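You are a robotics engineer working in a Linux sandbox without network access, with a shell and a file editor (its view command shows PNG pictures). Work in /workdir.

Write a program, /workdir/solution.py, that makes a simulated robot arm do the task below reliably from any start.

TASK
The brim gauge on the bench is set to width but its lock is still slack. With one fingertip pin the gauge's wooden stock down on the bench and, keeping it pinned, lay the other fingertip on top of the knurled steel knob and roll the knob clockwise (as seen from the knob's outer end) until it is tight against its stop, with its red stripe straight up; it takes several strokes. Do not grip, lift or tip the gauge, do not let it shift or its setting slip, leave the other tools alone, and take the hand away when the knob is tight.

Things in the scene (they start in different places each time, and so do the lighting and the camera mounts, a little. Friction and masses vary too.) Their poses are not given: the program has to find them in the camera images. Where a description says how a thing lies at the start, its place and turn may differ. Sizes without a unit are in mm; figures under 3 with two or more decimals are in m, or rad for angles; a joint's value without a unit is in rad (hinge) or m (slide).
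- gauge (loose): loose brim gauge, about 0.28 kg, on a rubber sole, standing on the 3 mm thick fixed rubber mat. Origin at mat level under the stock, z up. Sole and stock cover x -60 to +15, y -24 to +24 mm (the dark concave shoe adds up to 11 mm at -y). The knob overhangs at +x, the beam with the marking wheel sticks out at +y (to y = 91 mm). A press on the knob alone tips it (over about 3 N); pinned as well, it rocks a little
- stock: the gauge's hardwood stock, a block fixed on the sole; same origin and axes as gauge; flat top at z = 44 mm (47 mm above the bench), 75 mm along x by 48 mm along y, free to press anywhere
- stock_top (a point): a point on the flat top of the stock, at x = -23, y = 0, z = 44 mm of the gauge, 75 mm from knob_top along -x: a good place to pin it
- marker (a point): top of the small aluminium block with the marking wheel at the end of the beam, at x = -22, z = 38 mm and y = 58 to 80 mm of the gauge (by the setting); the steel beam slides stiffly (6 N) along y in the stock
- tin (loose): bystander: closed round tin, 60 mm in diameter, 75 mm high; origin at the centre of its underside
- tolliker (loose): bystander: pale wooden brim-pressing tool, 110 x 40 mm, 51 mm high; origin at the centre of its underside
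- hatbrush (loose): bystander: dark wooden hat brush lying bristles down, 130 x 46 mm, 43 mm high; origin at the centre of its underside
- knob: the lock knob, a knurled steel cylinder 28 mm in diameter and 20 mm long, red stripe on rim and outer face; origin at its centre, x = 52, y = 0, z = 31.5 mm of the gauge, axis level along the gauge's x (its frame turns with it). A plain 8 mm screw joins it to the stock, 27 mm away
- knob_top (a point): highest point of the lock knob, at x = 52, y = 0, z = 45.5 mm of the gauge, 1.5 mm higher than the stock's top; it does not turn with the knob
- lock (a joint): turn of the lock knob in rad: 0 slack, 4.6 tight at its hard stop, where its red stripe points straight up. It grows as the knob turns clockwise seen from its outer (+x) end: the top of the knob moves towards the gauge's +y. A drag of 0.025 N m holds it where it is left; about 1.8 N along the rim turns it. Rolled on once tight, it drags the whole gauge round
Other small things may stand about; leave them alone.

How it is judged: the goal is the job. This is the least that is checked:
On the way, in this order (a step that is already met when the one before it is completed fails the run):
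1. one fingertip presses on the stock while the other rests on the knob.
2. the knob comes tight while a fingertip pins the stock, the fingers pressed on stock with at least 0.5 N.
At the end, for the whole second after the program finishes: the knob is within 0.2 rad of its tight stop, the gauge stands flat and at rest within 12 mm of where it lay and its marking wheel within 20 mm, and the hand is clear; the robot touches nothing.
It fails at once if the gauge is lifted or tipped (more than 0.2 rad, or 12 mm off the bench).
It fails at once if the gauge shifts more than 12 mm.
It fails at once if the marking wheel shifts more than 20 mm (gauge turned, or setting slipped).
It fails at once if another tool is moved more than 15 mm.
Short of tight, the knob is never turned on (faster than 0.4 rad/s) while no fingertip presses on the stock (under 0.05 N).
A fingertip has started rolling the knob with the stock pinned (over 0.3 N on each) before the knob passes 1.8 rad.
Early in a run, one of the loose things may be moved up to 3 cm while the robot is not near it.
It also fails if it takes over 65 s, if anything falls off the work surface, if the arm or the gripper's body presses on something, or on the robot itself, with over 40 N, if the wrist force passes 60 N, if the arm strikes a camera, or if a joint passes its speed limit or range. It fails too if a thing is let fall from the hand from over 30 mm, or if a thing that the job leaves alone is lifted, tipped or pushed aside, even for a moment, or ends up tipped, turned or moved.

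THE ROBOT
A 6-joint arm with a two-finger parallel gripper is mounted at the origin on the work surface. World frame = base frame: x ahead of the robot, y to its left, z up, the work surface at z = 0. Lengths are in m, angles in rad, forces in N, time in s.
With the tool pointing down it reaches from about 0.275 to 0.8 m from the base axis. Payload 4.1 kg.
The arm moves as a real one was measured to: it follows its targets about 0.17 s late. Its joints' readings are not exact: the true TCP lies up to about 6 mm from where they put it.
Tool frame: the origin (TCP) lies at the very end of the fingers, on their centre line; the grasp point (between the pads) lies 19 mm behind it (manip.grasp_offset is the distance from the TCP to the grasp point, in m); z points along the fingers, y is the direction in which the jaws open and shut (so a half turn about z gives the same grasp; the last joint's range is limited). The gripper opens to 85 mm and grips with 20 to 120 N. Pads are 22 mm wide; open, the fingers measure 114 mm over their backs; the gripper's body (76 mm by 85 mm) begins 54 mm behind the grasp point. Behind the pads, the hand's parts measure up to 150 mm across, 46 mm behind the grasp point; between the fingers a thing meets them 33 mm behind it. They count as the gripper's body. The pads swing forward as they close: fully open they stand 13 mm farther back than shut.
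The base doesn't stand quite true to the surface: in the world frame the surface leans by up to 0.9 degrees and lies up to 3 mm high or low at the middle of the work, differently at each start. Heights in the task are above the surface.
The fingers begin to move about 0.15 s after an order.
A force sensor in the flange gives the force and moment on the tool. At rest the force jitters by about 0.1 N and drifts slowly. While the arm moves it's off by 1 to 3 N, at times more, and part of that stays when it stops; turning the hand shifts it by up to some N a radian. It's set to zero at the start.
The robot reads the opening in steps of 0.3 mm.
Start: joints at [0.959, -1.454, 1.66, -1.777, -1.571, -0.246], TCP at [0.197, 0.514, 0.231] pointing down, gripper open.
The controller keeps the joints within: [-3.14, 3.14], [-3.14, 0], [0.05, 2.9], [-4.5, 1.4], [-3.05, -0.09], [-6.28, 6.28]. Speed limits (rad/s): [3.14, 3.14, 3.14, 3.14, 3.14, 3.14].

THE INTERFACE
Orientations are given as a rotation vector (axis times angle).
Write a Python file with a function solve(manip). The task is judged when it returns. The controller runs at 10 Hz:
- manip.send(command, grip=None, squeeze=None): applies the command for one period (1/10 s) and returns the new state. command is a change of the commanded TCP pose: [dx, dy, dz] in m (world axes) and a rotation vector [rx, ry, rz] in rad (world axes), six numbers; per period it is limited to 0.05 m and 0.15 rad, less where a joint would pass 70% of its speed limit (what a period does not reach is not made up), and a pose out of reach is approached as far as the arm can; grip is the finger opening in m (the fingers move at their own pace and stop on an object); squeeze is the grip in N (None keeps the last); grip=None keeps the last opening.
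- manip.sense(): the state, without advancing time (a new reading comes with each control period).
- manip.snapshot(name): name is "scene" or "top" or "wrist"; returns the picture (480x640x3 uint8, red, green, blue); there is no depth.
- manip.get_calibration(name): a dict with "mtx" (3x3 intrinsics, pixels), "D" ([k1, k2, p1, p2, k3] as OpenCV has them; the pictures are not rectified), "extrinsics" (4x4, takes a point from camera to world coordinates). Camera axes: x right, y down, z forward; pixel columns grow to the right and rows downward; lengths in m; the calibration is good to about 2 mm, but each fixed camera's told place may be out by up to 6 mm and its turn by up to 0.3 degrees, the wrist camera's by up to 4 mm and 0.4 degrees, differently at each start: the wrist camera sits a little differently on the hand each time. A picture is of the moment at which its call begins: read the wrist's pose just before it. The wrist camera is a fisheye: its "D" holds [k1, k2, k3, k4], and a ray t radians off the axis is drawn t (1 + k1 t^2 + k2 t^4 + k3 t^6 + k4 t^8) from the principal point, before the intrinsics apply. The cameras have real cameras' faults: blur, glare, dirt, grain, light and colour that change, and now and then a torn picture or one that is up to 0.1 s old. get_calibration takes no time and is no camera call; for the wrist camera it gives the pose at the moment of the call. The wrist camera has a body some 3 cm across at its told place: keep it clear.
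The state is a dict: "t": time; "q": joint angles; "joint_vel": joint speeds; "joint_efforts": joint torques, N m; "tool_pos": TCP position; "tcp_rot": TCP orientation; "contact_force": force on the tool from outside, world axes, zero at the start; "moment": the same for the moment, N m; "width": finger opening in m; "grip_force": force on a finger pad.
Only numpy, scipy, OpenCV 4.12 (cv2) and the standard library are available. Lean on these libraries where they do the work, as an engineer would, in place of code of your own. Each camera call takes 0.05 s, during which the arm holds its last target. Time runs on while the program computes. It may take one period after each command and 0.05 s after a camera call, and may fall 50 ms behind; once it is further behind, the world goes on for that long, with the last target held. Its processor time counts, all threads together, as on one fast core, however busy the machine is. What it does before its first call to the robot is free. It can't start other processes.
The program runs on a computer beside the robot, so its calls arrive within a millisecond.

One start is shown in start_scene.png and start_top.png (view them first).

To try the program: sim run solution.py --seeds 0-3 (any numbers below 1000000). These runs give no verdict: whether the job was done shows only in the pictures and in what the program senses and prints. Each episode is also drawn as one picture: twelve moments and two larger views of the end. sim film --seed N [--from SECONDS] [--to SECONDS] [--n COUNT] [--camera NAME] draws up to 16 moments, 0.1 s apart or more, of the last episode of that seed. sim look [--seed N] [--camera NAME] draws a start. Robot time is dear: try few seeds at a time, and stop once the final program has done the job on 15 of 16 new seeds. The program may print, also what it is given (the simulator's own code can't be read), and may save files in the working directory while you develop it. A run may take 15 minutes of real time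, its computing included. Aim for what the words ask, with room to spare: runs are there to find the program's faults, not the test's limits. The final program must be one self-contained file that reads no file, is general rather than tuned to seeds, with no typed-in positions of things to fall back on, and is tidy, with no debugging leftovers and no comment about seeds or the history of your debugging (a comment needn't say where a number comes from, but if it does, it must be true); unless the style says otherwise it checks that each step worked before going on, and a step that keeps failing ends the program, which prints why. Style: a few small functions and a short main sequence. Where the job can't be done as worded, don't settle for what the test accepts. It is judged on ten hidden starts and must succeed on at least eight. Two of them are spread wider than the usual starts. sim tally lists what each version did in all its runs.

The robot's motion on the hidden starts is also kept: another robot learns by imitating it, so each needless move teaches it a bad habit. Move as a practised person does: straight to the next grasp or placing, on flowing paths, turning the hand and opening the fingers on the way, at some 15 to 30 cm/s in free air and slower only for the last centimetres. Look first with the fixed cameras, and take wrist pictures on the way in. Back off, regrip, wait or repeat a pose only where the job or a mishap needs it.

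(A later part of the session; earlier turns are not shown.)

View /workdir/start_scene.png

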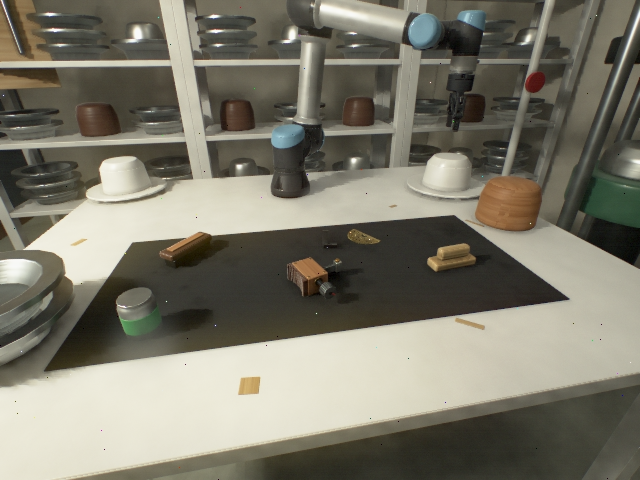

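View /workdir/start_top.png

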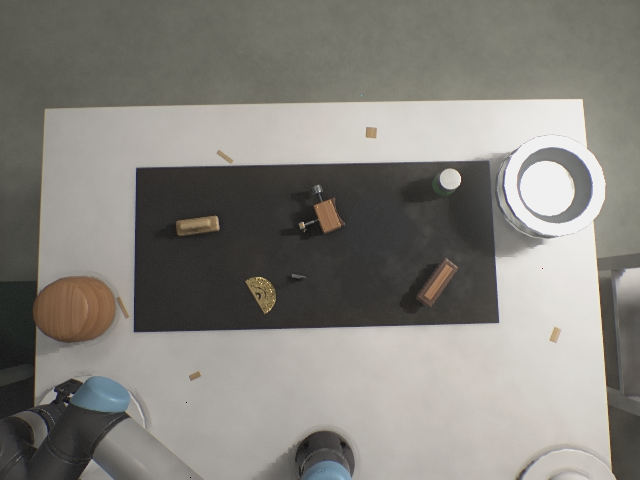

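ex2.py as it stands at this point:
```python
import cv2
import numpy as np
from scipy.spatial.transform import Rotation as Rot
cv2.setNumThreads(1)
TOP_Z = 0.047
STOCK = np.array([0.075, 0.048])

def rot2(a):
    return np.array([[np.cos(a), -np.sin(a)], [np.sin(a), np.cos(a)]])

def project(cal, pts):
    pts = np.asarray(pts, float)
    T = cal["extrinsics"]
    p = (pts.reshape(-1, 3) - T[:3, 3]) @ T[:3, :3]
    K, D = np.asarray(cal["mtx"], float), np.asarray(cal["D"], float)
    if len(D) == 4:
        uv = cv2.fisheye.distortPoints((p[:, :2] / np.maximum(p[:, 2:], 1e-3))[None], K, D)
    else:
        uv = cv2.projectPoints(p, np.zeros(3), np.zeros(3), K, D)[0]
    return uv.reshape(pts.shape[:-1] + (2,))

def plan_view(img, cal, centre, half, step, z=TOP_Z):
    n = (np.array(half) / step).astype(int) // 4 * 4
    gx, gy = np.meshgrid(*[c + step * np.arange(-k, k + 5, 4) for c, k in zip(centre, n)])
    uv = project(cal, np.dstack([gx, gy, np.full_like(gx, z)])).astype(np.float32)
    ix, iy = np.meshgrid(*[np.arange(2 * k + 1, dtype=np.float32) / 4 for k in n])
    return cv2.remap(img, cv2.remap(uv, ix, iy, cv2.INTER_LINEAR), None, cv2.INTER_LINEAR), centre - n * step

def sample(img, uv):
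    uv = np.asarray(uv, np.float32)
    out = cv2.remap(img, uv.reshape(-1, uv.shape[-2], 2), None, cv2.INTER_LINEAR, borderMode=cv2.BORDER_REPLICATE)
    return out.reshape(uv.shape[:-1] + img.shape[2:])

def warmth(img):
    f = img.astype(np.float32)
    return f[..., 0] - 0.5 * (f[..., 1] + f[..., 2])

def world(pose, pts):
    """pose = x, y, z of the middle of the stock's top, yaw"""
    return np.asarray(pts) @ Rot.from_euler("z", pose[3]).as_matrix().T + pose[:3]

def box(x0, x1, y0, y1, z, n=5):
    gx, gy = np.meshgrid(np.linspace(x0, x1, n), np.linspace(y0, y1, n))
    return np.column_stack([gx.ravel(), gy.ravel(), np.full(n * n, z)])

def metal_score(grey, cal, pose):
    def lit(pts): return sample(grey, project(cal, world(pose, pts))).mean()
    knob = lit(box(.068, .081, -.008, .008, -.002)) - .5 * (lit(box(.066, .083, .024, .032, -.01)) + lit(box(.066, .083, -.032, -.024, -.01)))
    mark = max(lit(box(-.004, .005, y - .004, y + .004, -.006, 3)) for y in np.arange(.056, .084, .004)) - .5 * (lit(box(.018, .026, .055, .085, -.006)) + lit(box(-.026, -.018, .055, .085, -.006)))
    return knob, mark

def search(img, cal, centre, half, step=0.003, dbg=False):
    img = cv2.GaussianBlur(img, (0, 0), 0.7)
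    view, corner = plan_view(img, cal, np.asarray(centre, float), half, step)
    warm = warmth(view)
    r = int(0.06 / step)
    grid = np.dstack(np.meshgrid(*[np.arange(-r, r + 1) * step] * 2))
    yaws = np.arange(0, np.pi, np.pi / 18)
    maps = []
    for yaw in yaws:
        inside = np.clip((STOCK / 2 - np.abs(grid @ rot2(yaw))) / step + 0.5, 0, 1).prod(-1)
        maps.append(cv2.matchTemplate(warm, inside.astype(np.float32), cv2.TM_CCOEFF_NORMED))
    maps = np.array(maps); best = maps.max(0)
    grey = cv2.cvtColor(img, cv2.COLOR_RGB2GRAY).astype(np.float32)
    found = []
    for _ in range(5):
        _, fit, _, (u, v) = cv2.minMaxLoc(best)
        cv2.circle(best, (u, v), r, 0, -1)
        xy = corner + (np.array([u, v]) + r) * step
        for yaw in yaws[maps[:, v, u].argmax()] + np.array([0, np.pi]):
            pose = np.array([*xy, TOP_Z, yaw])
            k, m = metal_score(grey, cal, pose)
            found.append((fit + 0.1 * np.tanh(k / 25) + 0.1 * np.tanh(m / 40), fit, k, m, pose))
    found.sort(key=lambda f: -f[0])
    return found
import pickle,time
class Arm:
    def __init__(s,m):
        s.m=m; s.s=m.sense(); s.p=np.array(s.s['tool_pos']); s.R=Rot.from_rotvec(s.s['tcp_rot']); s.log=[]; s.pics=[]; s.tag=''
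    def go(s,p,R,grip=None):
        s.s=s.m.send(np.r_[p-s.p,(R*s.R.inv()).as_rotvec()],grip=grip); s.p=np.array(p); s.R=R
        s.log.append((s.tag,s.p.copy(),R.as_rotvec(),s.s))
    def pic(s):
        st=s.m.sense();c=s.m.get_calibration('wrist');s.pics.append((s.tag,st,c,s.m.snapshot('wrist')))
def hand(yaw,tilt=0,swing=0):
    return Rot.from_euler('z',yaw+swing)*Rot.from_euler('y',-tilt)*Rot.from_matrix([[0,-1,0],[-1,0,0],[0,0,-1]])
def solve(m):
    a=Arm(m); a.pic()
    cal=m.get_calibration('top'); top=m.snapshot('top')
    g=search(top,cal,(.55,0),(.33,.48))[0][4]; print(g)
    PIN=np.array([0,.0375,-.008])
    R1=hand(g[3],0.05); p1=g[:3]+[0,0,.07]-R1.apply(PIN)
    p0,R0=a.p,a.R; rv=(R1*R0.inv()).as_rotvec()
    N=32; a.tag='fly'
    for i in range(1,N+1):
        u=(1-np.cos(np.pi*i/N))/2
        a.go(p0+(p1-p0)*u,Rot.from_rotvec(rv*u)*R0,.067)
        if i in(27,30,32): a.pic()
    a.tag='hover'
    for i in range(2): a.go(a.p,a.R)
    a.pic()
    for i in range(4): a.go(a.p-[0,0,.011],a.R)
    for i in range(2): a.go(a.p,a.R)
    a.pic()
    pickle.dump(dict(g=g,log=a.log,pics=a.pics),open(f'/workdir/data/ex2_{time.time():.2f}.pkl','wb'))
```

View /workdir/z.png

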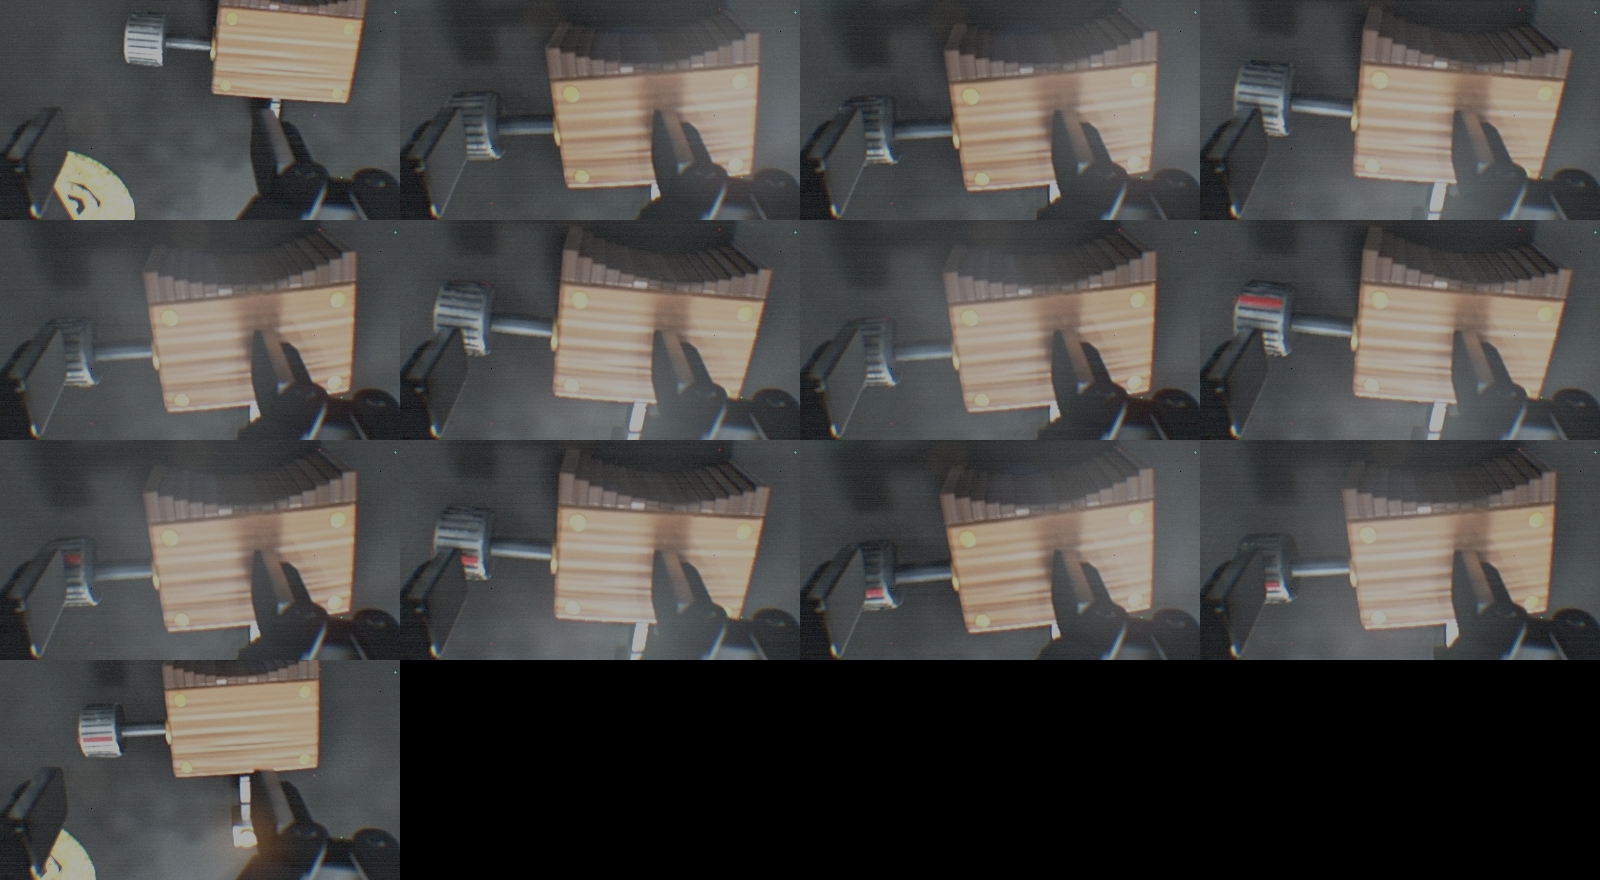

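```bash
cd /workdir; cat > solution.py <<'E'
"""Pin the brim gauge with one fingertip and roll its lock knob tight with the other.

The hand pivots about the pinning fingertip: a turn about the vertical rolls the knob, a small
tilt lifts the other fingertip for the way back. The wrist camera is kept on the gauge's -y side,
where it sees the red stripe coming up.

A gauge pose is (x, y, z, yaw) of the middle of the stock's top.
A hand pose is (x, y, z) of the pinning fingertip, then yaw and tilt (knob finger up).
"""
import cv2
import numpy as np
from scipy.interpolate import CubicHermiteSpline
from scipy.spatial.transform import Rotation

cv2.setNumThreads(1)

# The gauge, measured from the middle of the stock's top.
STOCK_HEIGHT = 0.047
STOCK_HALF = np.array([0.0375, 0.024])
KNOB = np.array([0.0745, 0.0, -0.0125])
KNOB_RADIUS = 0.014

# The hand, in the tool frame.
OPENING = 0.070
PIN_TIP = np.array([0.0, OPENING / 2 + 0.003, -0.0077])
SPAN = 2 * PIN_TIP[1]
SENSOR = np.array([0.0, 0.0, -0.271])
HAND_DOWN = Rotation.from_matrix([[0, -1, 0], [-1, 0, 0], [0, 0, -1]])

# The work.
STROKE = 0.0176         # m of rim per stroke; the pad is 22 mm wide
OVERRUN = 0.002         # m that the last stroke is aimed past the stop
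ARRIVAL_TILT = 0.06     # rad; the knob finger is clear of the knob when the stock is touched
LIFT = 0.04             # rad of tilt for the way back
CREEP = 0.0012          # m per period just before touching
PRESS = 19.0            # N, both fingertips together
KNOB_PRESS = 7.0        # N of it on the knob
KNOB_STIFFNESS = 1100   # N on the knob per rad of tilt
STOP_RISE = 1.5         # N more along the rim than in free rolling: the stop
STRIPE_UP = 0.15        # rad
MAX_STROKES = 8

# Edge search stages: blur in pixels, half range and number of trials for each parameter.
MOUNT_SEARCH = [(2, (.009, .009, .006), (19, 19, 5)), (1.2, (.0015, .0015, .003), (13, 13, 9))]
NEAR_SEARCH = [(2, (.004, .004, .009, .05), (9, 9, 7, 7)),
               (1.2, (.0012, .0012, .003, .015), (7, 7, 7, 7))]
WIDE_SEARCH = [(3, (.048, .048, 0, .3), (39, 39, 1, 13))] + NEAR_SEARCH
GOOD_FIT = 0.33


class Failure(Exception):
    """A step did not work; the message says why."""


# ---------------------------------------------------------------- geometry

def wrap(angle):
    return (angle + np.pi) % (2 * np.pi) - np.pi


def on_gauge(gauge, points):
    """World places of points given on the gauge."""
    return np.asarray(points) @ Rotation.from_euler("z", gauge[3]).as_matrix().T + gauge[:3]


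def on_rim(x, angle):
    """Points on the knob's rim, x along its axis and angle clockwise from straight up."""
    x, angle = np.broadcast_arrays(x, angle)
    return KNOB + np.stack([x, KNOB_RADIUS * np.sin(angle), KNOB_RADIUS * np.cos(angle)], -1)


def edges(path, cuts):
    """A polyline cut into short edges, as pairs of end points."""
    path = np.asarray(path, float)
    points = np.vstack([np.linspace(a, b, cuts, endpoint=False) for a, b in zip(path, path[1:])]
                       + [path[-1]])
    return np.stack([points[:-1], points[1:]], 1)


def gauge_outline():
    """The stock's top and the knob, as seen from above the -y side."""
    x, y = STOCK_HALF
    arc = np.linspace(1.2, -1.8, 10)
    outer, inner = on_rim(0.01, arc), on_rim(-0.01, arc[::-1])
    return np.vstack([edges([[x, y, 0], [x, -y, 0], [-x, -y, 0], [-x, y, 0], [x, y, 0]], 14),
                      edges(outer, 1), edges([outer[-1], inner[0]], 3),
                      edges(inner, 1), edges([inner[-1], outer[0]], 3)])


def fingertip_outline():
    """The tips of the fully open fingers as the wrist camera sees them, in the tool frame."""
    path = np.array([[.011, .0507, -.021], [.011, .0507, -.013], [.011, .0432, -.013],
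                     [-.011, .0432, -.013], [-.011, .0432, -.028]])
    return np.vstack([edges(path, 6), edges(path[::-1] * [1, -1, 1], 6)])


# ---------------------------------------------------------------- vision

def project(cal, points):
    """Pixel places of world points."""
    pose, mtx, dist = (np.asarray(cal[key], float) for key in ("extrinsics", "mtx", "D"))
    local = (points.reshape(-1, 3) - pose[:3, 3]) @ pose[:3, :3]
    if dist.size == 4:
        pixels = cv2.fisheye.distortPoints((local[:, :2] / local[:, 2:])[None], mtx, dist)
    else:
        pixels = cv2.projectPoints(local, np.zeros(3), np.zeros(3), mtx, dist)[0]
    return pixels.reshape(points.shape[:-1] + (2,))


def sample(image, pixels):
    """The image's values on a two-dimensional array of pixel places."""
    return cv2.remap(image, np.asarray(pixels, np.float32), None, cv2.INTER_LINEAR,
                     borderMode=cv2.BORDER_REPLICATE)


def shifted(cal, shift):
    pose = np.array(cal["extrinsics"], float)
    pose[:3, 3] += shift
    return dict(cal, extrinsics=pose)


def align(image, draw, guess, stages):
    """Fit the parameters of an outline to the image; draw(parameters) gives its edges in pixels,
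    brighter on their right. Returns the parameters and a score from 0 to 1."""
    best = np.array(guess, float)
    grey = image[..., :2].mean(-1, dtype=np.float32)
    for blur, ranges, counts in stages:
        level = np.sqrt(cv2.GaussianBlur(grey, (0, 0), blur) + 8)
        du, dv = blur * cv2.Sobel(level, -1, 1, 0), blur * cv2.Sobel(level, -1, 0, 1)
        size = cv2.magnitude(du, dv) + 1.5
        ends = draw(best)
        middle, along = ends.mean(1), ends[:, 1] - ends[:, 0]
        normal = along[:, ::-1] * [-1, 1] / np.linalg.norm(along, axis=1, keepdims=True)
        jacobian = [(draw(best + d).mean(1) - middle).ravel() / 1e-4 for d in 1e-4 * np.eye(len(best))]
        trials = np.stack(np.meshgrid(*map(np.linspace, np.negative(ranges), ranges, counts)), -1)
        trials = np.float32(trials.reshape(-1, len(best)))
        pixels = trials @ np.float32(jacobian) + np.float32(middle.ravel())
        slopes = sample(cv2.merge([du / size, dv / size]), pixels.reshape(len(trials), -1, 2))
        scores = slopes.reshape(len(trials), -1) @ np.float32(normal.ravel()) / len(middle)
        best += trials[scores.argmax()]
    return best, scores.max()


def fit_gauge(image, cal, guess, stages):
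    outline = gauge_outline()
    return align(image, lambda gauge: project(cal, on_gauge(gauge, outline)), guess, stages)


def metal_score(grey, cal, gauge):
    """From -1 to 1: how well a bright knob and marker stand out where this pose puts them."""
    def contrast(x, y, size, aside):
        patch = np.dstack(np.meshgrid(*[np.linspace(-size, size, 4)] * 2, [-0.005])).reshape(16, 3)
        spots = patch + np.array([[x, y, 0]])[:, None] + np.outer([0, 1, -1], aside)[:, None]
        return sample(grey, project(cal, on_gauge(gauge, spots))).mean(1) @ [1, -0.5, -0.5]
    knob = contrast(KNOB[0], 0, 0.007, [0, 0.028, 0])
    marker = max(contrast(0, y, 0.004, [0.022, 0, 0]) for y in np.arange(0.056, 0.084, 0.004))
    return (np.tanh(knob / 25) + np.tanh(marker / 40)) / 2


def search_bench(image, cal):
    """The place within reach that looks most like the gauge from above, and its score."""
    step, margin = 0.003, 20
    image = cv2.GaussianBlur(image, (0, 0), 0.7).astype(np.float32)
    grey = image.mean(-1)
    x, y = np.meshgrid(np.arange(0.2, 0.88, step), np.arange(-0.5, 0.5, step))
    plane = np.dstack([x, y, np.full_like(x, STOCK_HEIGHT)])
    wood = sample(image @ np.float32([1, -0.5, -0.5]), project(cal, plane))
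    window = np.dstack(np.meshgrid(*[step * np.arange(-margin, margin + 1)] * 2))
    yaws = np.arange(0, np.pi, np.pi / 30)
    matches = []
    for yaw in yaws:
        local = window @ Rotation.from_euler("z", yaw).as_matrix()[:2, :2]
        stock = np.clip((STOCK_HALF - np.abs(local)) / step + 0.5, 0, 1).prod(-1)
        matches.append(cv2.matchTemplate(wood, np.float32(stock), cv2.TM_CCOEFF_NORMED))
    matches = np.array(matches)
    peaks = matches.max(0)
    found = []
    for _ in range(5):
        _, match, _, (col, row) = cv2.minMaxLoc(peaks)
        cv2.circle(peaks, (col, row), margin, 0, -1)
        for yaw in yaws[matches[:, row, col].argmax()] + np.array([0, np.pi]):
            gauge = np.append(plane[row + margin, col + margin], yaw)
            found.append((gauge, match + 0.2 * metal_score(grey, cal, gauge)))
    return max(found, key=lambda pair: pair[1])


def stripe_angle(image, cal, gauge):
    """Angle of the red stripe from straight up (negative: short of it), or None if not in view."""
    angles = np.arange(-1.7, 0.6, 0.02)
    rim = on_rim(np.linspace(-0.008, 0.008, 17), angles[:, None])
    image = cv2.GaussianBlur(image, (0, 0), 1.0).astype(np.float32)
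    red, green, blue = np.moveaxis(sample(image, project(cal, on_gauge(gauge, rim))), -1, 0)
    redness = np.sort((red - np.maximum(green, blue)) / (red + 25), axis=1)[:, -5:].mean(1)
    redness -= np.median(redness)
    peak = redness.argmax()
    if redness[peak] < 0.1:
        return None
    weights = np.maximum(redness - redness[peak] / 2, 0) * (np.abs(angles - angles[peak]) < 0.3)
    return np.average(angles, weights=weights)


# ---------------------------------------------------------------- the hand

class Hand:
    """Commands the pinning fingertip and reads what the hand sees and feels."""

    def __init__(self, manip):
        self.manip = manip
        self.state = manip.sense()
        self.tcp = np.array(self.state["tool_pos"])
        self.turn = Rotation.from_rotvec(self.state["tcp_rot"])
        self.pose = self.actual_pose()
        self.speed = np.zeros(5)
        self.mount_error = np.zeros(3)
        self.wrench_zero = np.zeros(6)

    def actual_turn(self):
        return Rotation.from_rotvec(self.state["tcp_rot"])

    def actual_pose(self):
        turn = self.actual_turn()
        x, y, z = turn.apply([0, -1, 0])
        return np.r_[self.state["tool_pos"] + turn.apply(PIN_TIP), np.arctan2(y, x), np.arcsin(z)]

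    def move(self, pose):
        """One control period towards the pose."""
        turn = Rotation.from_euler("ZY", [pose[3], -pose[4]]) * HAND_DOWN
        tcp = pose[:3] - turn.apply(PIN_TIP)
        command = np.r_[tcp - self.tcp, (turn * self.turn.inv()).as_rotvec()]
        self.state = self.manip.send(command, grip=OPENING)
        self.tcp, self.turn, self.speed, self.pose = tcp, turn, pose - self.pose, np.array(pose)

    def path(self, goal, periods, sinking=0.0):
        """A smooth path on from the present motion, that ends sinking by so much per period."""
        spline = CubicHermiteSpline([0, periods], [self.pose, goal], [self.speed, [0, 0, -sinking, 0, 0]])
        return spline(np.arange(1, periods + 1))

    def glide(self, goal, periods, sinking=0.0):
        for pose in self.path(goal, periods, sinking):
            self.move(pose)

    def pivot(self, yaw, tilt):
        """One period with the stock pinned: the fingertip keeps its press and yields sideways."""
        force = self.wrench()[:3]
        give = np.clip(2.5e-5 * np.r_[force[:2], self.press() - PRESS], -3e-4, 3e-4)
        self.move(np.r_[self.pose[:3] + give, yaw, tilt])

    def wrench(self):
        return np.r_[self.state["contact_force"], self.state["moment"]] - self.wrench_zero

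    def press(self):
        """Force on both fingertips together; the grip force is the mean over the two pads."""
        return 2 * self.state["grip_force"]

    def knob_load(self):
        """Press and rolling force of the knob finger, from the moment about the pinning one."""
        force, moment = self.actual_turn().inv().apply(self.wrench().reshape(2, 3))
        moment = moment + np.cross(SENSOR - PIN_TIP, force)
        return np.array([-moment[0], moment[2]]) / SPAN

    def picture(self):
        self.state = self.manip.sense()
        cal = shifted(self.manip.get_calibration("wrist"), self.actual_turn().apply(self.mount_error))
        return self.manip.snapshot("wrist"), cal


# ---------------------------------------------------------------- the steps

def calibrate_wrist_camera(hand):
    """Find where the camera really sits on the hand from where it sees the open fingertips."""
    turn = hand.actual_turn()
    tips = fingertip_outline() @ turn.as_matrix().T + hand.state["tool_pos"]
    for _ in range(3):
        image, cal = hand.picture()
        error, score = align(image, lambda d: project(shifted(cal, turn.apply(d)), tips),
                             np.zeros(3), MOUNT_SEARCH)
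        if score > 0.55:
            hand.mount_error = error
            return
    print("The fingertips do not show clearly: using the wrist camera's calibration as told.")


def find_gauge(manip):
    for _ in range(5):
        gauge, score = search_bench(manip.snapshot("top"), manip.get_calibration("top"))
        if score > 0.97:
            return gauge
    raise Failure("the top camera does not show the gauge")


def above(hand, gauge, height):
    """The hand pose so high over the start of a stroke."""
    yaw = hand.pose[3] + wrap(gauge[3] - STROKE / 2 / SPAN - hand.pose[3])
    return np.r_[on_gauge(gauge, [KNOB[0] - SPAN, 0, height]), yaw, ARRIVAL_TILT]


def approach(hand, gauge):
    """Fly in over the gauge and sink towards it, until two wrist pictures agree on its pose."""
    goal = above(hand, gauge, 0.08)
    distance, turn = np.linalg.norm((goal - hand.pose)[:3]), abs((goal - hand.pose)[3])
    hand.glide(goal, int(max(distance / 0.022, turn / 0.09, 10)) + 1, sinking=0.007)
    seen = None
    for attempt in range(7):
        pose, score = fit_gauge(*hand.picture(), np.r_[gauge[:2], STOCK_HEIGHT, gauge[3]], WIDE_SEARCH)
        if score > GOOD_FIT:
            if seen is not None and np.linalg.norm(on_gauge(pose, KNOB)[:2] - on_gauge(seen, KNOB)[:2]) < 0.006:
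                return np.r_[pose[:2], max(pose[2], seen[2]), pose[3]]
            gauge = seen = pose
        if attempt == 0 and seen is not None:
            hand.glide(above(hand, gauge, 0.04), 6, sinking=0.006)
        else:
            hand.glide(above(hand, gauge, 0.05), 5)
    raise Failure("the wrist camera does not show the gauge")


def pin_stock(hand, gauge):
    """Sink until the fingertip meets the stock, then build up the press."""
    creep = above(hand, gauge, 0.005) - np.outer(np.arange(16), [0, 0, CREEP, 0, 0])
    free = [hand.wrench()]
    for pose in np.vstack([hand.path(creep[0], 8, CREEP), creep[1:]]):
        hand.move(pose)
        if hand.press() > 0.5:
            break
        free.append(hand.wrench())
    else:
        raise Failure("the fingertip did not meet the stock")
    hand.wrench_zero = np.mean(free[-4:], axis=0)
    hand.move(np.r_[pose[:2], hand.actual_pose()[2] - 0.0012, pose[3:]])
    for _ in range(20):
        hand.pivot(*hand.pose[3:])
        if abs(hand.press() - PRESS) < 4:
            return
    raise Failure("the press on the stock does not settle")


def lay_finger_on_knob(hand):
    """Tilt the hand until the other fingertip presses on the knob; returns that tilt."""
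    idle, loads, tilts = [], [], []
    while hand.pose[4] > ARRIVAL_TILT - 0.015:
        hand.pivot(hand.pose[3], hand.pose[4] - 0.004)
        idle.append(hand.knob_load()[0])
    for _ in range(40):
        loads.append(hand.knob_load()[0] - np.mean(idle))
        tilts.append(hand.actual_pose()[4] - (KNOB_PRESS - loads[-1]) / KNOB_STIFFNESS)
        if len(loads) >= 3 and np.mean(loads[-3:]) > 0.7 * KNOB_PRESS:
            return np.mean(tilts[-3:])
        if tilts[-1] < -0.03:
            break
        hand.pivot(hand.pose[3], tilts[-1])
    raise Failure("the other fingertip did not meet the knob")


def ease(periods):
    return (1 - np.cos(np.pi * np.arange(1, periods + 1) / periods)) / 2


def roll(hand, tilt, length, limit):
    """One stroke, cut short if the rolling force passes the limit; returns the forces met."""
    start, forces = hand.pose[3], []
    for share in np.r_[ease(int(5 + 6 * length / STROKE)), 1]:
        hand.pivot(start + share * length / SPAN, tilt)
        forces.append(hand.knob_load()[1])
        if forces[-1] > limit:
            hand.pivot(start + wrap(hand.actual_pose()[3] - start), tilt)
            break
    return forces


def lift_and_look(hand, gauge, tilt):
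    """Lift the knob finger; returns the gauge's pose and the stripe's angle."""
    for share in ease(3):
        hand.pivot(hand.pose[3], tilt + share * LIFT)
    for _ in range(3):
        image, cal = hand.picture()
        pose, score = fit_gauge(image, cal, gauge, NEAR_SEARCH)
        if score > GOOD_FIT * 0.6:
            return pose, stripe_angle(image, cal, pose)
        hand.pivot(*hand.pose[3:])
    return gauge, None


def swing_back(hand, yaw, tilt):
    """Carry the lifted finger back and set it down on the knob."""
    start = hand.pose[3]
    for swung, lowered in zip(np.r_[ease(6), 1, 1], np.r_[0, 0, 0, ease(5)]):
        hand.pivot(start + swung * (yaw - start), tilt + (1 - lowered) * LIFT)


def tighten(hand, gauge, tilt):
    """Stroke the knob until it is at its stop with the stripe up."""
    yaw, first = hand.pose[3], gauge
    length, limit, stalls = STROKE, 7.0, 0
    for stroke in range(1, MAX_STROKES + 1):
        forces = roll(hand, tilt, length, limit)
        stopped = forces[-1] > limit
        gauge, stripe = lift_and_look(hand, gauge, tilt)
        if stripe is not None and stripe > -STRIPE_UP and (stopped or length < STROKE):
            print(f"Tight after {stroke} strokes; the stripe is {stripe:+.2f} rad from straight up.")
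            return
        if np.linalg.norm(on_gauge(gauge, KNOB)[:2] - on_gauge(first, KNOB)[:2]) > 0.008:
            raise Failure("the gauge is creeping")
        stalls += stopped
        if stalls == 3:
            raise Failure("the knob resists, but its stripe is not seen at the top")
        if stroke == 1:
            limit = np.percentile(forces, 75) + STOP_RISE
        if stroke >= 4:     # four strokes do it unless the finger slips: press harder
            tilt -= 1.0 / KNOB_STIFFNESS
        length = STROKE if stripe is None else min(STROKE, max(-stripe, 0) * KNOB_RADIUS + OVERRUN)
        swing_back(hand, yaw, tilt)
    raise Failure(f"the knob is not tight after {MAX_STROKES} strokes")


def take_hand_away(hand):
    hand.speed = np.zeros(5)
    hand.glide(np.r_[hand.pose[:2], max(hand.pose[2], STOCK_HEIGHT + 0.14), hand.pose[3:]], 10)


def solve(manip):
    hand = Hand(manip)
    try:
        calibrate_wrist_camera(hand)
        gauge = approach(hand, find_gauge(manip))
        pin_stock(hand, gauge)
        tighten(hand, gauge, lay_finger_on_knob(hand))
    except Failure as reason:
        print(f"Stopped: {reason}.")
    take_hand_away(hand)
E
python3 - <<'E'
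import numpy as np
from scipy.spatial.transform import Rotation as R
# sign check: upward force (tool -z) on knob finger
print(np.cross([0,-.076,0],[0,0,-5.])/.076)
E
sed -i 's/np.array(\[-moment\[0\], moment\[2\]\]) \/ SPAN/moment[[0, 2]] \/ SPAN/' solution.py
cat > wrap.txt <<'E'

# ---- development logging
import pickle, time, sys
_solve=solve; LOG=[]; PICS=[]; EV=[]; H={}
_move=Hand.move; _pic=Hand.picture
def _tag():
    f=sys._getframe(2); 
    while f and f.f_code.co_name in('move','pivot','glide','picture'): f=f.f_back
    return f.f_code.co_name
def move(self,p):
    _move(self,p); H['h']=self; LOG.append((_tag(),self.pose.copy(),self.actual_pose(),self.wrench(),self.knob_load(),self.press(),self.state))
def picture(self):
    r=_pic(self); PICS.append([_tag(),self.state['t'],r[0],r[1],None,None]); return r
Hand.move=move; Hand.picture=picture
_fit=fit_gauge; _sa=stripe_angle
def fit_gauge(*a):
    r=_fit(*a); PICS[-1][4]=r; return r
def stripe_angle(*a):
    r=_sa(*a); PICS[-1][5]=r; return r
def solve(m):
    _solve(m); h=H['h']; T=h.state['t']
    g=[p[4][0] for p in PICS if p[0]=='approach'][-1]
    for i in range(3): h.move(h.pose)
    im,c=h.picture(); p,s=fit_gauge(im,c,g,WIDE_SEARCH); stripe_angle(im,c,p)
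    np.set_printoptions(precision=1,suppress=True,linewidth=200)
    name=f'{time.time():.2f}'
    print('log',name,'T',round(T,1),'mount',h.mount_error*1e3)
    for tag,t,_,_,r,sa in PICS[1:]:
        if r: print(f' {tag[:8]} {t:.2f}',np.r_[(r[0]-g)[:3]@Rotation.from_euler('z',g[3]).as_matrix(),(r[0]-g)[3]]*1e3,f'sc {r[1]:.2f}','stripe',None if sa is None else round(sa,3))
    L=[l for l in LOG if l[0]=='pin_stock' and l[5]>.5]
    if L: print(' touch-seen',round((L[0][2][2]-g[2])*1e3,1),'peak',round(max(l[5] for l in LOG),1))
    cur=[]
    for l in LOG+[('x',)]:
        if l[0]=='roll': cur.append(l)
        elif cur:
            print(' roll FB %.1f press %.1f..%.1f'%(np.mean([c[4][0] for c in cur[2:]or cur]),min(c[5] for c in cur),max(c[5] for c in cur)),np.array([c[4][1] for c in cur])); cur=[]
    pickle.dump(dict(log=LOG,pics=PICS,g=g),open(f'/workdir/data/run_{name}.pkl','wb'))
E
cat > show.py <<'E'
from solution import *
import pickle,glob,sys
np.set_printoptions(precision=2,suppress=True,linewidth=200)
n=int(sys.argv[1]); rows=[]
for f in sorted(glob.glob('data/run_*'))[-n:]:
    d=pickle.load(open(f,'rb')); o=[]
    if len(sys.argv)>2:
        g=d['g']
        for tag,p,a,w,k,pr,s in d['log']:
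            if tag=='approach':continue
            Rg=Rotation.from_euler('z',g[3]).as_matrix()
            print(f"{tag[:6]} {s['t']:6.2f} cmd",(p[:3]-g[:3])@Rg*1e3,f"tilt {p[4]*1e3:5.1f} {a[4]*1e3:5.1f} sw {wrap(a[3]-g[3])*SPAN*1e3:5.1f}",'F',w[:3]@Rg,k,round(pr,1))
    for tag,t,im,c,r,sa in d['pics'][1:]:
        if not r: continue
        im=im[...,::-1].copy()
        for e in project(c,on_gauge(r[0],gauge_outline()))[::2]: im[tuple(np.clip(np.round(e.mean(0)[::-1]).astype(int),0,[479,639]))]=(0,255,0)
        u,v=project(c,on_gauge(r[0],np.array([.055,0,-.005]))).astype(int)
        o.append(cv2.resize(cv2.getRectSubPix(im,(160,120),(float(u),float(v))),None,fx=1.5,fy=1.5))
    o=o[-8:];o+=[o[0]*0]*(8-len(o));cv2.putText(o[0],f[-10:-4],(2,12),0,.45,(0,255,255));rows.append(cv2.hconcat(o))
cv2.imwrite('z.png',cv2.vconcat(rows))
E
cat solution.py wrap.txt > dev.py; sim run dev.py --seeds 0; python3 show.py 1 v
```

View /workdir/z.png

```text
[5. 0. 0.]
seed 0: ran (18.23 s, 0.08 s of it while the program computed)
  peaks (forces smoothed over 0.04 s; joint_speed as a share of its limit): {'wrist_N': 20.18, 'joint_speed': 0.21}
  printed:
    Tight after 4 strokes; the stripe is -0.04 rad from straight up.
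    log 1799214182.95 T 16.6 mount [ 4.5 -1.5  2.3]
     approach 3.28 [-0.   0.5  0.  -5. ] sc 0.69 stripe None
     approach 3.93 [0. 0. 0. 0.] sc 0.58 stripe None
     lift_and 9.08 [ 0.2 -2.6  0.  35. ] sc 0.33 stripe None
     lift_and 11.43 [ 0.2 -0.4  0.   3.3] sc 0.35 stripe None
     lift_and 13.78 [ 0.2  0.6 -1.   8.3] sc 0.34 stripe 0.034
     lift_and 15.53 [-0.2  0.2 -1.  18.3] sc 0.35 stripe -0.036
     solve 16.88 [-0.   0.2  0.   5. ] sc 0.77 stripe 0.026
     touch-seen 0.9 peak 20.2
     roll FB 7.0 press 18.9..19.7 [0.5 3.3 3.9 3.3 3.1 2.9 2.9 2.4 3.1 2.8 2.5 2.7]
     roll FB 7.6 press 19.0..20.2 [-1.7  0.   2.7  3.5  3.3  2.6  3.1  2.7  2.7  2.7  2.8  2.3]
     roll FB 6.4 press 18.2..20.2 [-1.6 -0.   2.8  3.4  3.4  2.8  2.9  3.2  2.7  2.5  2.7  3.8]
     roll FB 3.4 press 19.0..19.8 [-0.9 -1.   0.7  1.8  2.7  3.3]
seed 0 drawn, picture: /workdir/pics/film_11_0.png
1 run
pin_st   4.08 cmd [-1.56  0.76 34.19] tilt  60.0  60.0 sw  -9.1 F [-5.25 -4.64  0.39] [12.94  3.42] 0.0
pin_st   4.18 cmd [-1.59  0.85 28.45] tilt  60.0  60.0 sw  -9.2 F [-5.37 -4.53  0.14] [13.35  3.28] 0.0
pin_st   4.28 cmd [-1.59  0.79 22.97] tilt  60.0  60.0 sw  -9.2 F [-5.11 -4.57 -0.05] [12.23  3.31] 0.0
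pin_st   4.38 cmd [-1.58  0.63 17.9 ] tilt  60.0  60.0 sw  -9.1 F [-5.05 -3.72 -0.06] [12.29  2.83] 0.0
pin_st   4.48 cmd [-1.56  0.43 13.4 ] tilt  60.0  60.0 sw  -9.1 F [-4.7  -4.39  0.4 ] [11.24  3.16] 0.0
pin_st   4.58 cmd [-1.53  0.22  9.64] tilt  60.0  60.0 sw  -9.0 F [-5.14 -4.63  0.18] [12.53  3.31] 0.0
pin_st   4.68 cmd [-1.51  0.06  6.79] tilt  60.0  60.0 sw  -8.9 F [-5.56 -4.05  0.49] [14.29  3.14] 0.0
pin_st   4.78 cmd [-1.5  0.   5. ] tilt  60.0  60.0 sw  -8.9 F [-5.33 -4.21 -0.1 ] [13.19  3.17] 0.0
pin_st   4.88 cmd [-1.5  0.   3.8] tilt  60.0  60.0 sw  -8.8 F [-5.21 -4.46  0.2 ] [12.85  3.27] 0.0
pin_st   4.98 cmd [-1.5  0.   2.6] tilt  60.0  60.0 sw  -8.8 F [-5.1  -4.48 -0.01] [12.36  3.28] 0.0
pin_st   5.08 cmd [-1.5  0.   1.4] tilt  60.0  60.0 sw  -8.8 F [-5.19 -4.47  0.22] [12.75  3.26] 0.0
pin_st   5.18 cmd [-1.5  0.   0.2] tilt  60.0  60.0 sw  -8.8 F [-5.58 -4.08  0.37] [14.14  3.03] 0.0
pin_st   5.28 cmd [-1.5  0.  -1. ] tilt  60.0  60.0 sw  -8.8 F [-5.37 -4.18  2.95] [13.01  3.21] 3.2
pin_st   5.38 cmd [-1.5  0.  -0.3] tilt  60.0  59.6 sw  -8.8 F [ 1.87  6.85 15.61] [-1.21  0.06] 15.4
pin_st   5.48 cmd [-1.45  0.17 -0.39] tilt  60.0  59.5 sw  -8.8 F [ 1.55  6.73 14.39] [-0.87  0.03] 14.3
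pin_st   5.58 cmd [-1.41  0.34 -0.51] tilt  60.0  59.5 sw  -8.8 F [ 1.27  6.06 14.01] [-0.45  0.03] 13.9
pin_st   5.68 cmd [-1.38  0.49 -0.63] tilt  60.0  59.5 sw  -8.8 F [ 1.12  5.17 14.36] [-0.37  0.06] 14.2
pin_st   5.78 cmd [-1.35  0.62 -0.76] tilt  60.0  59.4 sw  -8.8 F [ 0.94  4.45 14.64] [-0.17  0.04] 14.6
pin_st   5.88 cmd [-1.33  0.73 -0.87] tilt  60.0  59.4 sw  -8.8 F [ 0.94  3.75 15.2 ] [-0.41  0.17] 15.1
lay_fi   5.98 cmd [-1.31  0.83 -0.96] tilt  56.0  58.9 sw  -8.8 F [ 0.81  3.53 15.87] [-0.55  0.02] 15.7
lay_fi   6.08 cmd [-1.29  0.91 -1.05] tilt  52.0  56.7 sw  -8.8 F [ 1.2   2.95 15.95] [-1.87  0.14] 16.2
lay_fi   6.18 cmd [-1.26  0.99 -1.11] tilt  48.0  53.3 sw  -8.8 F [ 0.91  2.51 16.64] [-1.03  0.17] 16.6
lay_fi   6.28 cmd [-1.23  1.05 -1.17] tilt  44.0  49.4 sw  -8.8 F [ 0.73  2.35 16.59] [-0.74  0.04] 17.0
lay_fi   6.38 cmd [-1.22  1.11 -1.22] tilt  43.4  45.8 sw  -8.8 F [ 0.65  1.61 17.18] [-0.98  0.19] 17.3
lay_fi   6.48 cmd [-1.2   1.15 -1.27] tilt  39.5  43.4 sw  -8.8 F [ 0.66  1.51 17.6 ] [-0.61  0.06] 17.5
lay_fi   6.58 cmd [-1.18  1.19 -1.31] tilt  37.4  40.5 sw  -8.8 F [ 0.64  1.25 17.89] [-0.53  0.08] 17.7
lay_fi   6.68 cmd [-1.17  1.22 -1.34] tilt  34.7  37.9 sw  -8.8 F [ 0.65  0.88 18.02] [-0.66  0.23] 17.9
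lay_fi   6.78 cmd [-1.15  1.24 -1.37] tilt  31.9  35.3 sw  -8.8 F [ 0.73  1.27 18.15] [-0.9  -0.14] 18.1
lay_fi   6.88 cmd [-1.13  1.27 -1.39] tilt  29.0  32.6 sw  -8.8 F [ 0.84  1.05 18.25] [-1.37 -0.09] 18.2
lay_fi   6.98 cmd [-1.11  1.3  -1.41] tilt  25.9  29.7 sw  -8.8 F [ 0.7   1.06 18.46] [-0.89 -0.2 ] 18.3
lay_fi   7.08 cmd [-1.1   1.32 -1.42] tilt  23.5  26.8 sw  -8.8 F [ 0.44  0.64 18.25] [-0.43 -0.05] 18.4
lay_fi   7.18 cmd [-1.08  1.34 -1.44] tilt  21.0  24.0 sw  -8.8 F [ 0.63  0.77 18.63] [-0.93 -0.28] 18.4
lay_fi   7.28 cmd [-1.07  1.36 -1.45] tilt  17.8  21.4 sw  -8.8 F [ 0.5   0.18 18.68] [-0.16  0.  ] 18.7
lay_fi   7.38 cmd [-1.06  1.36 -1.46] tilt  15.9  18.7 sw  -8.8 F [-0.21  0.26 19.04] [ 3.27 -0.02] 19.0
lay_fi   7.48 cmd [-1.06  1.37 -1.46] tilt  16.2  16.5 sw  -8.8 F [-0.32  0.16 19.13] [4.35 0.14] 19.3
lay_fi   7.58 cmd [-1.07  1.37 -1.45] tilt  15.1  15.6 sw  -8.8 F [-0.25  0.   19.3 ] [5.12 0.18] 19.4
roll   7.68 cmd [-1.08  1.37 -1.45] tilt  15.4  14.9 sw  -8.8 F [-0.18  0.05 19.28] [5.77 0.52] 19.4
roll   7.78 cmd [-1.08  1.38 -1.44] tilt  15.4  14.7 sw  -8.5 F [ 0.37 -0.9  18.5 ] [4.45 3.26] 19.3
roll   7.88 cmd [-1.07  1.35 -1.43] tilt  15.4  14.7 sw  -7.8 F [ 0.07 -0.53 19.83] [7.8  3.85] 19.7
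roll   7.98 cmd [-1.07  1.34 -1.41] tilt  15.4  14.7 sw  -6.5 F [-0.26 -1.37 18.99] [9.06 3.33] 19.0
roll   8.08 cmd [-1.08  1.31 -1.41] tilt  15.4  14.6 sw  -4.7 F [ 0.78 -2.17 19.15] [6.94 3.11] 19.2
roll   8.18 cmd [-1.06  1.25 -1.4 ] tilt  15.4  14.5 sw  -2.5 F [ 0.65 -2.08 18.97] [7.8  2.88] 19.0
roll   8.28 cmd [-1.04  1.2  -1.4 ] tilt  15.4  14.4 sw  -0.1 F [ 0.93 -2.02 18.85] [7.2  2.87] 19.0
roll   8.38 cmd [-1.02  1.15 -1.4 ] tilt  15.4  14.2 sw   2.2 F [ 0.99 -1.51 18.99] [6.95 2.4 ] 18.9
roll   8.48 cmd [-0.99  1.11 -1.41] tilt  15.4  14.1 sw   4.4 F [ 0.96 -2.24 18.91] [7.36 3.05] 18.9
roll   8.58 cmd [-0.97  1.06 -1.41] tilt  15.4  13.9 sw   6.3 F [ 1.53 -1.93 18.24] [5.12 2.78] 18.9
roll   8.68 cmd [-0.93  1.01 -1.41] tilt  15.4  13.9 sw   7.6 F [ 1.24 -1.48 18.42] [6.09 2.55] 19.0
roll   8.78 cmd [-0.9   0.97 -1.41] tilt  15.4  13.8 sw   8.3 F [ 1.43 -1.78 18.77] [5.2  2.67] 19.1
lift_a   8.88 cmd [-0.86  0.93 -1.41] tilt  25.4  14.7 sw   8.6 F [ 1.14 -1.19 18.14] [3.89 2.36] 18.7
lift_a   8.98 cmd [-0.83  0.9  -1.41] tilt  45.4  20.8 sw   8.7 F [-0.84 -1.07 17.03] [0.69 1.55] 17.0
lift_a   9.08 cmd [-0.85  0.87 -1.46] tilt  55.4  33.7 sw   8.8 F [-0.23  0.16 17.24] [-2.89  0.02] 17.5
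swing_   9.23 cmd [-0.86  0.87 -1.5 ] tilt  55.4  48.5 sw   8.7 F [ 0.64  0.37 17.73] [-4.38  0.31] 18.0
swing_   9.33 cmd [-0.84  0.88 -1.53] tilt  55.4  51.7 sw   7.8 F [ 0.69 -0.13 17.86] [-4.88  0.2 ] 18.2
swing_   9.43 cmd [-0.83  0.88 -1.55] tilt  55.4  52.9 sw   5.6 F [ 0.38  0.4  18.08] [-4.3  -1.12] 18.3
swing_   9.53 cmd [-0.82  0.89 -1.56] tilt  51.6  53.2 sw   2.1 F [ 0.73 -0.2  18.15] [-2.47 -0.67] 18.7
swing_   9.63 cmd [-0.8   0.88 -1.57] tilt  41.6  50.8 sw  -1.9 F [ 0.5  -0.06 18.74] [-1.3  -0.85] 19.0
swing_   9.73 cmd [-0.79  0.88 -1.57] tilt  29.2  44.1 sw  -5.3 F [ 0.24  0.07 18.8 ] [-0.7  -0.76] 19.2
swing_   9.83 cmd [-0.78  0.88 -1.57] tilt  19.2  34.3 sw  -7.5 F [ 0.08  0.01 19.55] [-0.29 -0.67] 19.4
swing_   9.93 cmd [-0.78  0.88 -1.56] tilt  15.4  24.6 sw  -8.3 F [-0.43  0.57 19.49] [ 0.68 -1.17] 19.3
roll  10.03 cmd [-0.79  0.9  -1.55] tilt  15.4  18.3 sw  -8.6 F [-0.45  1.16 19.67] [ 2.65 -1.73] 19.9
roll  10.13 cmd [-0.8   0.93 -1.53] tilt  15.4  15.8 sw  -8.4 F [-0.51 -0.14 19.5 ] [4.72 0.02] 19.7
roll  10.23 cmd [-0.81  0.92 -1.51] tilt  15.4  15.0 sw  -7.8 F [-0.3  -0.3  19.42] [6.84 2.73] 19.9
roll  10.33 cmd [-0.82  0.92 -1.48] tilt  15.4  14.8 sw  -6.5 F [ 0.17 -0.85 19.86] [8.56 3.51] 20.2
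roll  10.43 cmd [-0.82  0.9  -1.45] tilt  15.4  14.7 sw  -4.7 F [ 0.43 -1.68 19.38] [8.16 3.28] 19.8
roll  10.53 cmd [-0.81  0.85 -1.43] tilt  15.4  14.5 sw  -2.5 F [ 0.42 -1.87 19.19] [8.42 2.65] 19.5
roll  10.63 cmd [-0.8   0.81 -1.42] tilt  15.4  14.4 sw  -0.1 F [ 0.21 -2.69 19.07] [9.69 3.14] 19.2
roll  10.73 cmd [-0.79  0.74 -1.42] tilt  15.4  14.2 sw   2.2 F [ 0.94 -2.04 18.8 ] [7.65 2.74] 19.1
roll  10.83 cmd [-0.77  0.69 -1.42] tilt  15.4  14.1 sw   4.4 F [ 1.27 -1.83 18.94] [6.99 2.67] 19.0
roll  10.93 cmd [-0.74  0.64 -1.42] tilt  15.4  14.0 sw   6.3 F [ 1.31 -1.82 18.15] [6.33 2.67] 19.1
roll  11.03 cmd [-0.7   0.6  -1.41] tilt  15.4  13.9 sw   7.6 F [ 1.31 -1.77 18.58] [6.16 2.79] 19.1
roll  11.13 cmd [-0.67  0.55 -1.41] tilt  15.4  13.8 sw   8.3 F [ 0.95 -1.2  18.52] [7.12 2.28] 19.2
lift_a  11.23 cmd [-0.65  0.52 -1.41] tilt  25.4  14.7 sw   8.6 F [ 1.14 -0.95 17.94] [3.94 2.35] 18.7
lift_a  11.33 cmd [-0.62  0.5  -1.41] tilt  45.4  20.9 sw   8.8 F [-0.54 -0.89 16.01] [-0.15  1.25] 16.9
lift_a  11.43 cmd [-0.63  0.48 -1.46] tilt  55.4  33.8 sw   8.8 F [ 0.59 -0.92 16.38] [-4.79  0.51] 17.3
swing_  11.58 cmd [-0.62  0.45 -1.51] tilt  55.4  48.6 sw   8.7 F [ 1.1  -0.27 17.22] [-5.2   0.42] 17.9
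swing_  11.68 cmd [-0.59  0.45 -1.53] tilt  55.4  51.7 sw   7.8 F [ 0.47 -0.13 18.21] [-3.7  -0.03] 18.2
swing_  11.78 cmd [-0.58  0.44 -1.55] tilt  55.4  52.9 sw   5.6 F [ 0.1  -0.59 17.95] [-2.9  -0.51] 18.4
swing_  11.88 cmd [-0.57  0.43 -1.57] tilt  51.6  53.2 sw   2.1 F [ 0.39  0.22 18.34] [-1.13 -0.83] 18.8
swing_  11.98 cmd [-0.56  0.43 -1.57] tilt  41.6  50.8 sw  -1.9 F [ 0.33  0.2  18.81] [-0.78 -0.76] 19.1
swing_  12.08 cmd [-0.56  0.44 -1.57] tilt  29.2  44.2 sw  -5.3 F [ 0.59  0.15 19.26] [-1.4  -0.84] 19.3
swing_  12.18 cmd [-0.54  0.44 -1.56] tilt  19.2  34.3 sw  -7.5 F [ 0.18  0.22 18.83] [-0.91 -0.88] 19.4
swing_  12.28 cmd [-0.54  0.45 -1.55] tilt  15.4  24.6 sw  -8.3 F [-0.05  0.52 18.96] [-0.72 -1.29] 19.3
roll  12.38 cmd [-0.54  0.46 -1.55] tilt  15.4  18.3 sw  -8.6 F [-0.02  0.82 19.7 ] [ 0.44 -1.63] 19.4
roll  12.48 cmd [-0.54  0.48 -1.54] tilt  15.4  15.7 sw  -8.4 F [-0.21 -0.17 19.48] [ 2.71 -0.04] 19.4
roll  12.58 cmd [-0.54  0.48 -1.53] tilt  15.4  14.9 sw  -7.8 F [ 0.12 -0.91 19.24] [4.02 2.82] 19.8
roll  12.68 cmd [-0.54  0.46 -1.51] tilt  15.4  14.7 sw  -6.5 F [-0.15 -0.52 19.65] [8.36 3.39] 20.2
roll  12.78 cmd [-0.54  0.44 -1.47] tilt  15.4  14.6 sw  -4.7 F [ 0.55 -1.69 19.87] [7.09 3.4 ] 19.9
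roll  12.88 cmd [-0.53  0.4  -1.45] tilt  15.4  14.5 sw  -2.5 F [ 0.63 -1.61 19.61] [7.88 2.75] 19.6
roll  12.98 cmd [-0.52  0.36 -1.44] tilt  15.4  14.3 sw  -0.1 F [ 0.41 -2.21 19.23] [8.6  2.94] 19.3
roll  13.08 cmd [-0.51  0.3  -1.43] tilt  15.4  14.2 sw   2.2 F [ 1.35 -2.69 19.45] [6.27 3.18] 19.2
roll  13.18 cmd [-0.47  0.24 -1.42] tilt  15.4  14.1 sw   4.4 F [ 1.58 -1.93 19.04] [5.58 2.71] 19.1
roll  13.28 cmd [-0.43  0.19 -1.42] tilt  15.4  14.0 sw   6.3 F [ 0.74 -1.55 18.48] [7.68 2.53] 19.2
roll  13.38 cmd [-0.41  0.15 -1.42] tilt  15.4  13.9 sw   7.6 F [ 1.46 -1.45 18.64] [5.22 2.66] 19.2
roll  13.48 cmd [-0.38  0.11 -1.41] tilt  15.4  13.8 sw   8.3 F [ 2.06 -2.31 17.88] [3.36 3.79] 18.2
lift_a  13.58 cmd [-0.33  0.06 -1.43] tilt  25.4  14.8 sw   8.6 F [ 1.51 -3.12 17.25] [3.12 3.87] 17.5
lift_a  13.68 cmd [-0.29 -0.02 -1.47] tilt  45.4  20.8 sw   8.8 F [-0.37 -3.24 15.64] [-0.93  2.18] 16.0
lift_a  13.78 cmd [-0.3  -0.1  -1.55] tilt  55.4  33.7 sw   8.8 F [ 0.51 -2.1  16.87] [-4.8   0.72] 17.1
swing_  13.93 cmd [-0.28 -0.16 -1.59] tilt  55.4  48.5 sw   8.7 F [ 0.96  0.04 18.23] [-5.35  0.18] 18.3
swing_  14.03 cmd [-0.26 -0.15 -1.61] tilt  55.4  51.6 sw   7.8 F [ 1.06  0.46 18.59] [-6.42 -0.13] 18.9
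swing_  14.13 cmd [-0.23 -0.14 -1.61] tilt  55.4  52.8 sw   5.6 F [ 0.41  0.3  18.47] [-4.77 -1.05] 19.0
swing_  14.23 cmd [-0.22 -0.14 -1.61] tilt  51.6  53.1 sw   2.1 F [ 0.88  0.86 19.04] [-3.17 -1.24] 19.2
swing_  14.33 cmd [-0.2  -0.11 -1.6 ] tilt  41.6  50.8 sw  -1.9 F [ 0.43  0.25 19.13] [-1.51 -0.94] 19.4
swing_  14.43 cmd [-0.19 -0.11 -1.6 ] tilt  29.2  44.1 sw  -5.3 F [-0.    0.2  18.58] [-0.24 -0.79] 19.5
swing_  14.53 cmd [-0.19 -0.1  -1.58] tilt  19.2  34.3 sw  -7.5 F [-0.06 -0.04 19.59] [-0.31 -0.99] 19.5
swing_  14.63 cmd [-0.19 -0.1  -1.57] tilt  15.4  24.6 sw  -8.3 F [-0.64  0.21 18.86] [ 1.28 -0.79] 19.5
roll  14.73 cmd [-0.21 -0.1  -1.56] tilt  15.4  18.3 sw  -8.6 F [-0.41 -0.13 18.67] [ 0.05 -0.94] 19.2
roll  14.83 cmd [-0.22 -0.1  -1.55] tilt  15.4  15.7 sw  -8.6 F [-0.41 -0.14 18.55] [ 1.02 -0.96] 19.0
roll  14.93 cmd [-0.23 -0.11 -1.55] tilt  15.4  14.8 sw  -8.3 F [-0.22 -0.79 18.39] [1.34 0.67] 19.2
roll  15.03 cmd [-0.23 -0.13 -1.55] tilt  15.4  14.5 sw  -7.8 F [-0.18 -0.75 18.72] [2.85 1.82] 19.4
roll  15.13 cmd [-0.24 -0.14 -1.54] tilt  15.4  14.5 sw  -7.3 F [ 0.03 -0.23 19.01] [3.57 2.74] 19.7
roll  15.23 cmd [-0.24 -0.15 -1.52] tilt  15.4  14.5 sw  -7.0 F [-0.47 -0.54 19.13] [5.79 3.33] 19.8
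lift_a  15.33 cmd [-0.25 -0.16 -1.5 ] tilt  25.4  15.4 sw  -6.9 F [-0.54 -0.68 18.61] [4.03 3.56] 19.3
lift_a  15.43 cmd [-0.26 -0.18 -1.49] tilt  45.4  21.7 sw  -6.8 F [-0.95  0.16 18.25] [0.66 0.18] 18.8
lift_a  15.53 cmd [-0.29 -0.18 -1.5 ] tilt  55.4  34.7 sw  -6.8 F [-0.7   0.44 18.12] [ 0.63 -0.26] 18.7
take_h  15.68 cmd [-0.29 -0.18  2.32] tilt  55.4  49.7 sw  -6.8 F [-0.16 -4.17 10.24] [-2.02  0.56] 10.9
take_h  15.78 cmd [-0.29 -0.18 12.7 ] tilt  55.4  53.7 sw  -6.8 F [ 0.76 -0.3  -1.91] [-3.17  0.14] 0.0
take_h  15.88 cmd [-0.29 -0.18 27.98] tilt  55.4  55.0 sw  -6.8 F [ 0.7  -0.48 -1.61] [-2.88  0.22] 0.0
take_h  15.98 cmd [-0.29 -0.18 46.55] tilt  55.4  55.3 sw  -6.8 F [ 0.62 -0.07 -1.41] [-2.45 -0.03] 0.0
take_h  16.08 cmd [-0.29 -0.18 66.75] tilt  55.4  55.4 sw  -6.8 F [ 0.39 -0.84 -1.26] [-1.7   0.37] 0.0
take_h  16.18 cmd [-0.29 -0.18 86.95] tilt  55.4  55.4 sw  -6.8 F [-0.23 -0.3  -0.52] [0.52 0.18] 0.0
take_h  16.28 cmd [ -0.29  -0.18 105.52] tilt  55.4  55.4 sw  -6.8 F [ 0.02  0.23 -1.1 ] [-0.22 -0.17] 0.0
take_h  16.38 cmd [ -0.29  -0.18 120.8 ] tilt  55.4  55.4 sw  -6.8 F [-0.11  0.3  -0.93] [ 0.27 -0.17] 0.0
take_h  16.48 cmd [ -0.29  -0.18 131.18] tilt  55.4  55.3 sw  -6.8 F [ 0.53 -0.33 -0.77] [-1.92  0.21] 0.0
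take_h  16.58 cmd [ -0.29  -0.18 135.  ] tilt  55.4  55.3 sw  -6.8 F [ 0.36  0.23 -0.27] [-1.13 -0.16] 0.0
solve  16.68 cmd [ -0.29  -0.18 135.  ] tilt  55.4  55.3 sw  -6.8 F [ 0.44  0.49 -0.29] [-1.33 -0.26] 0.0
solve  16.78 cmd [ -0.29  -0.18 135.  ] tilt  55.4  55.3 sw  -6.8 F [ 0.28 -0.06 -0.94] [-1.26  0.05] 0.0
solve  16.88 cmd [ -0.29  -0.18 135.  ] tilt  55.4  55.4 sw  -6.8 F [ 0.15 -0.61 -0.67] [-0.95  0.35] 0.0
```

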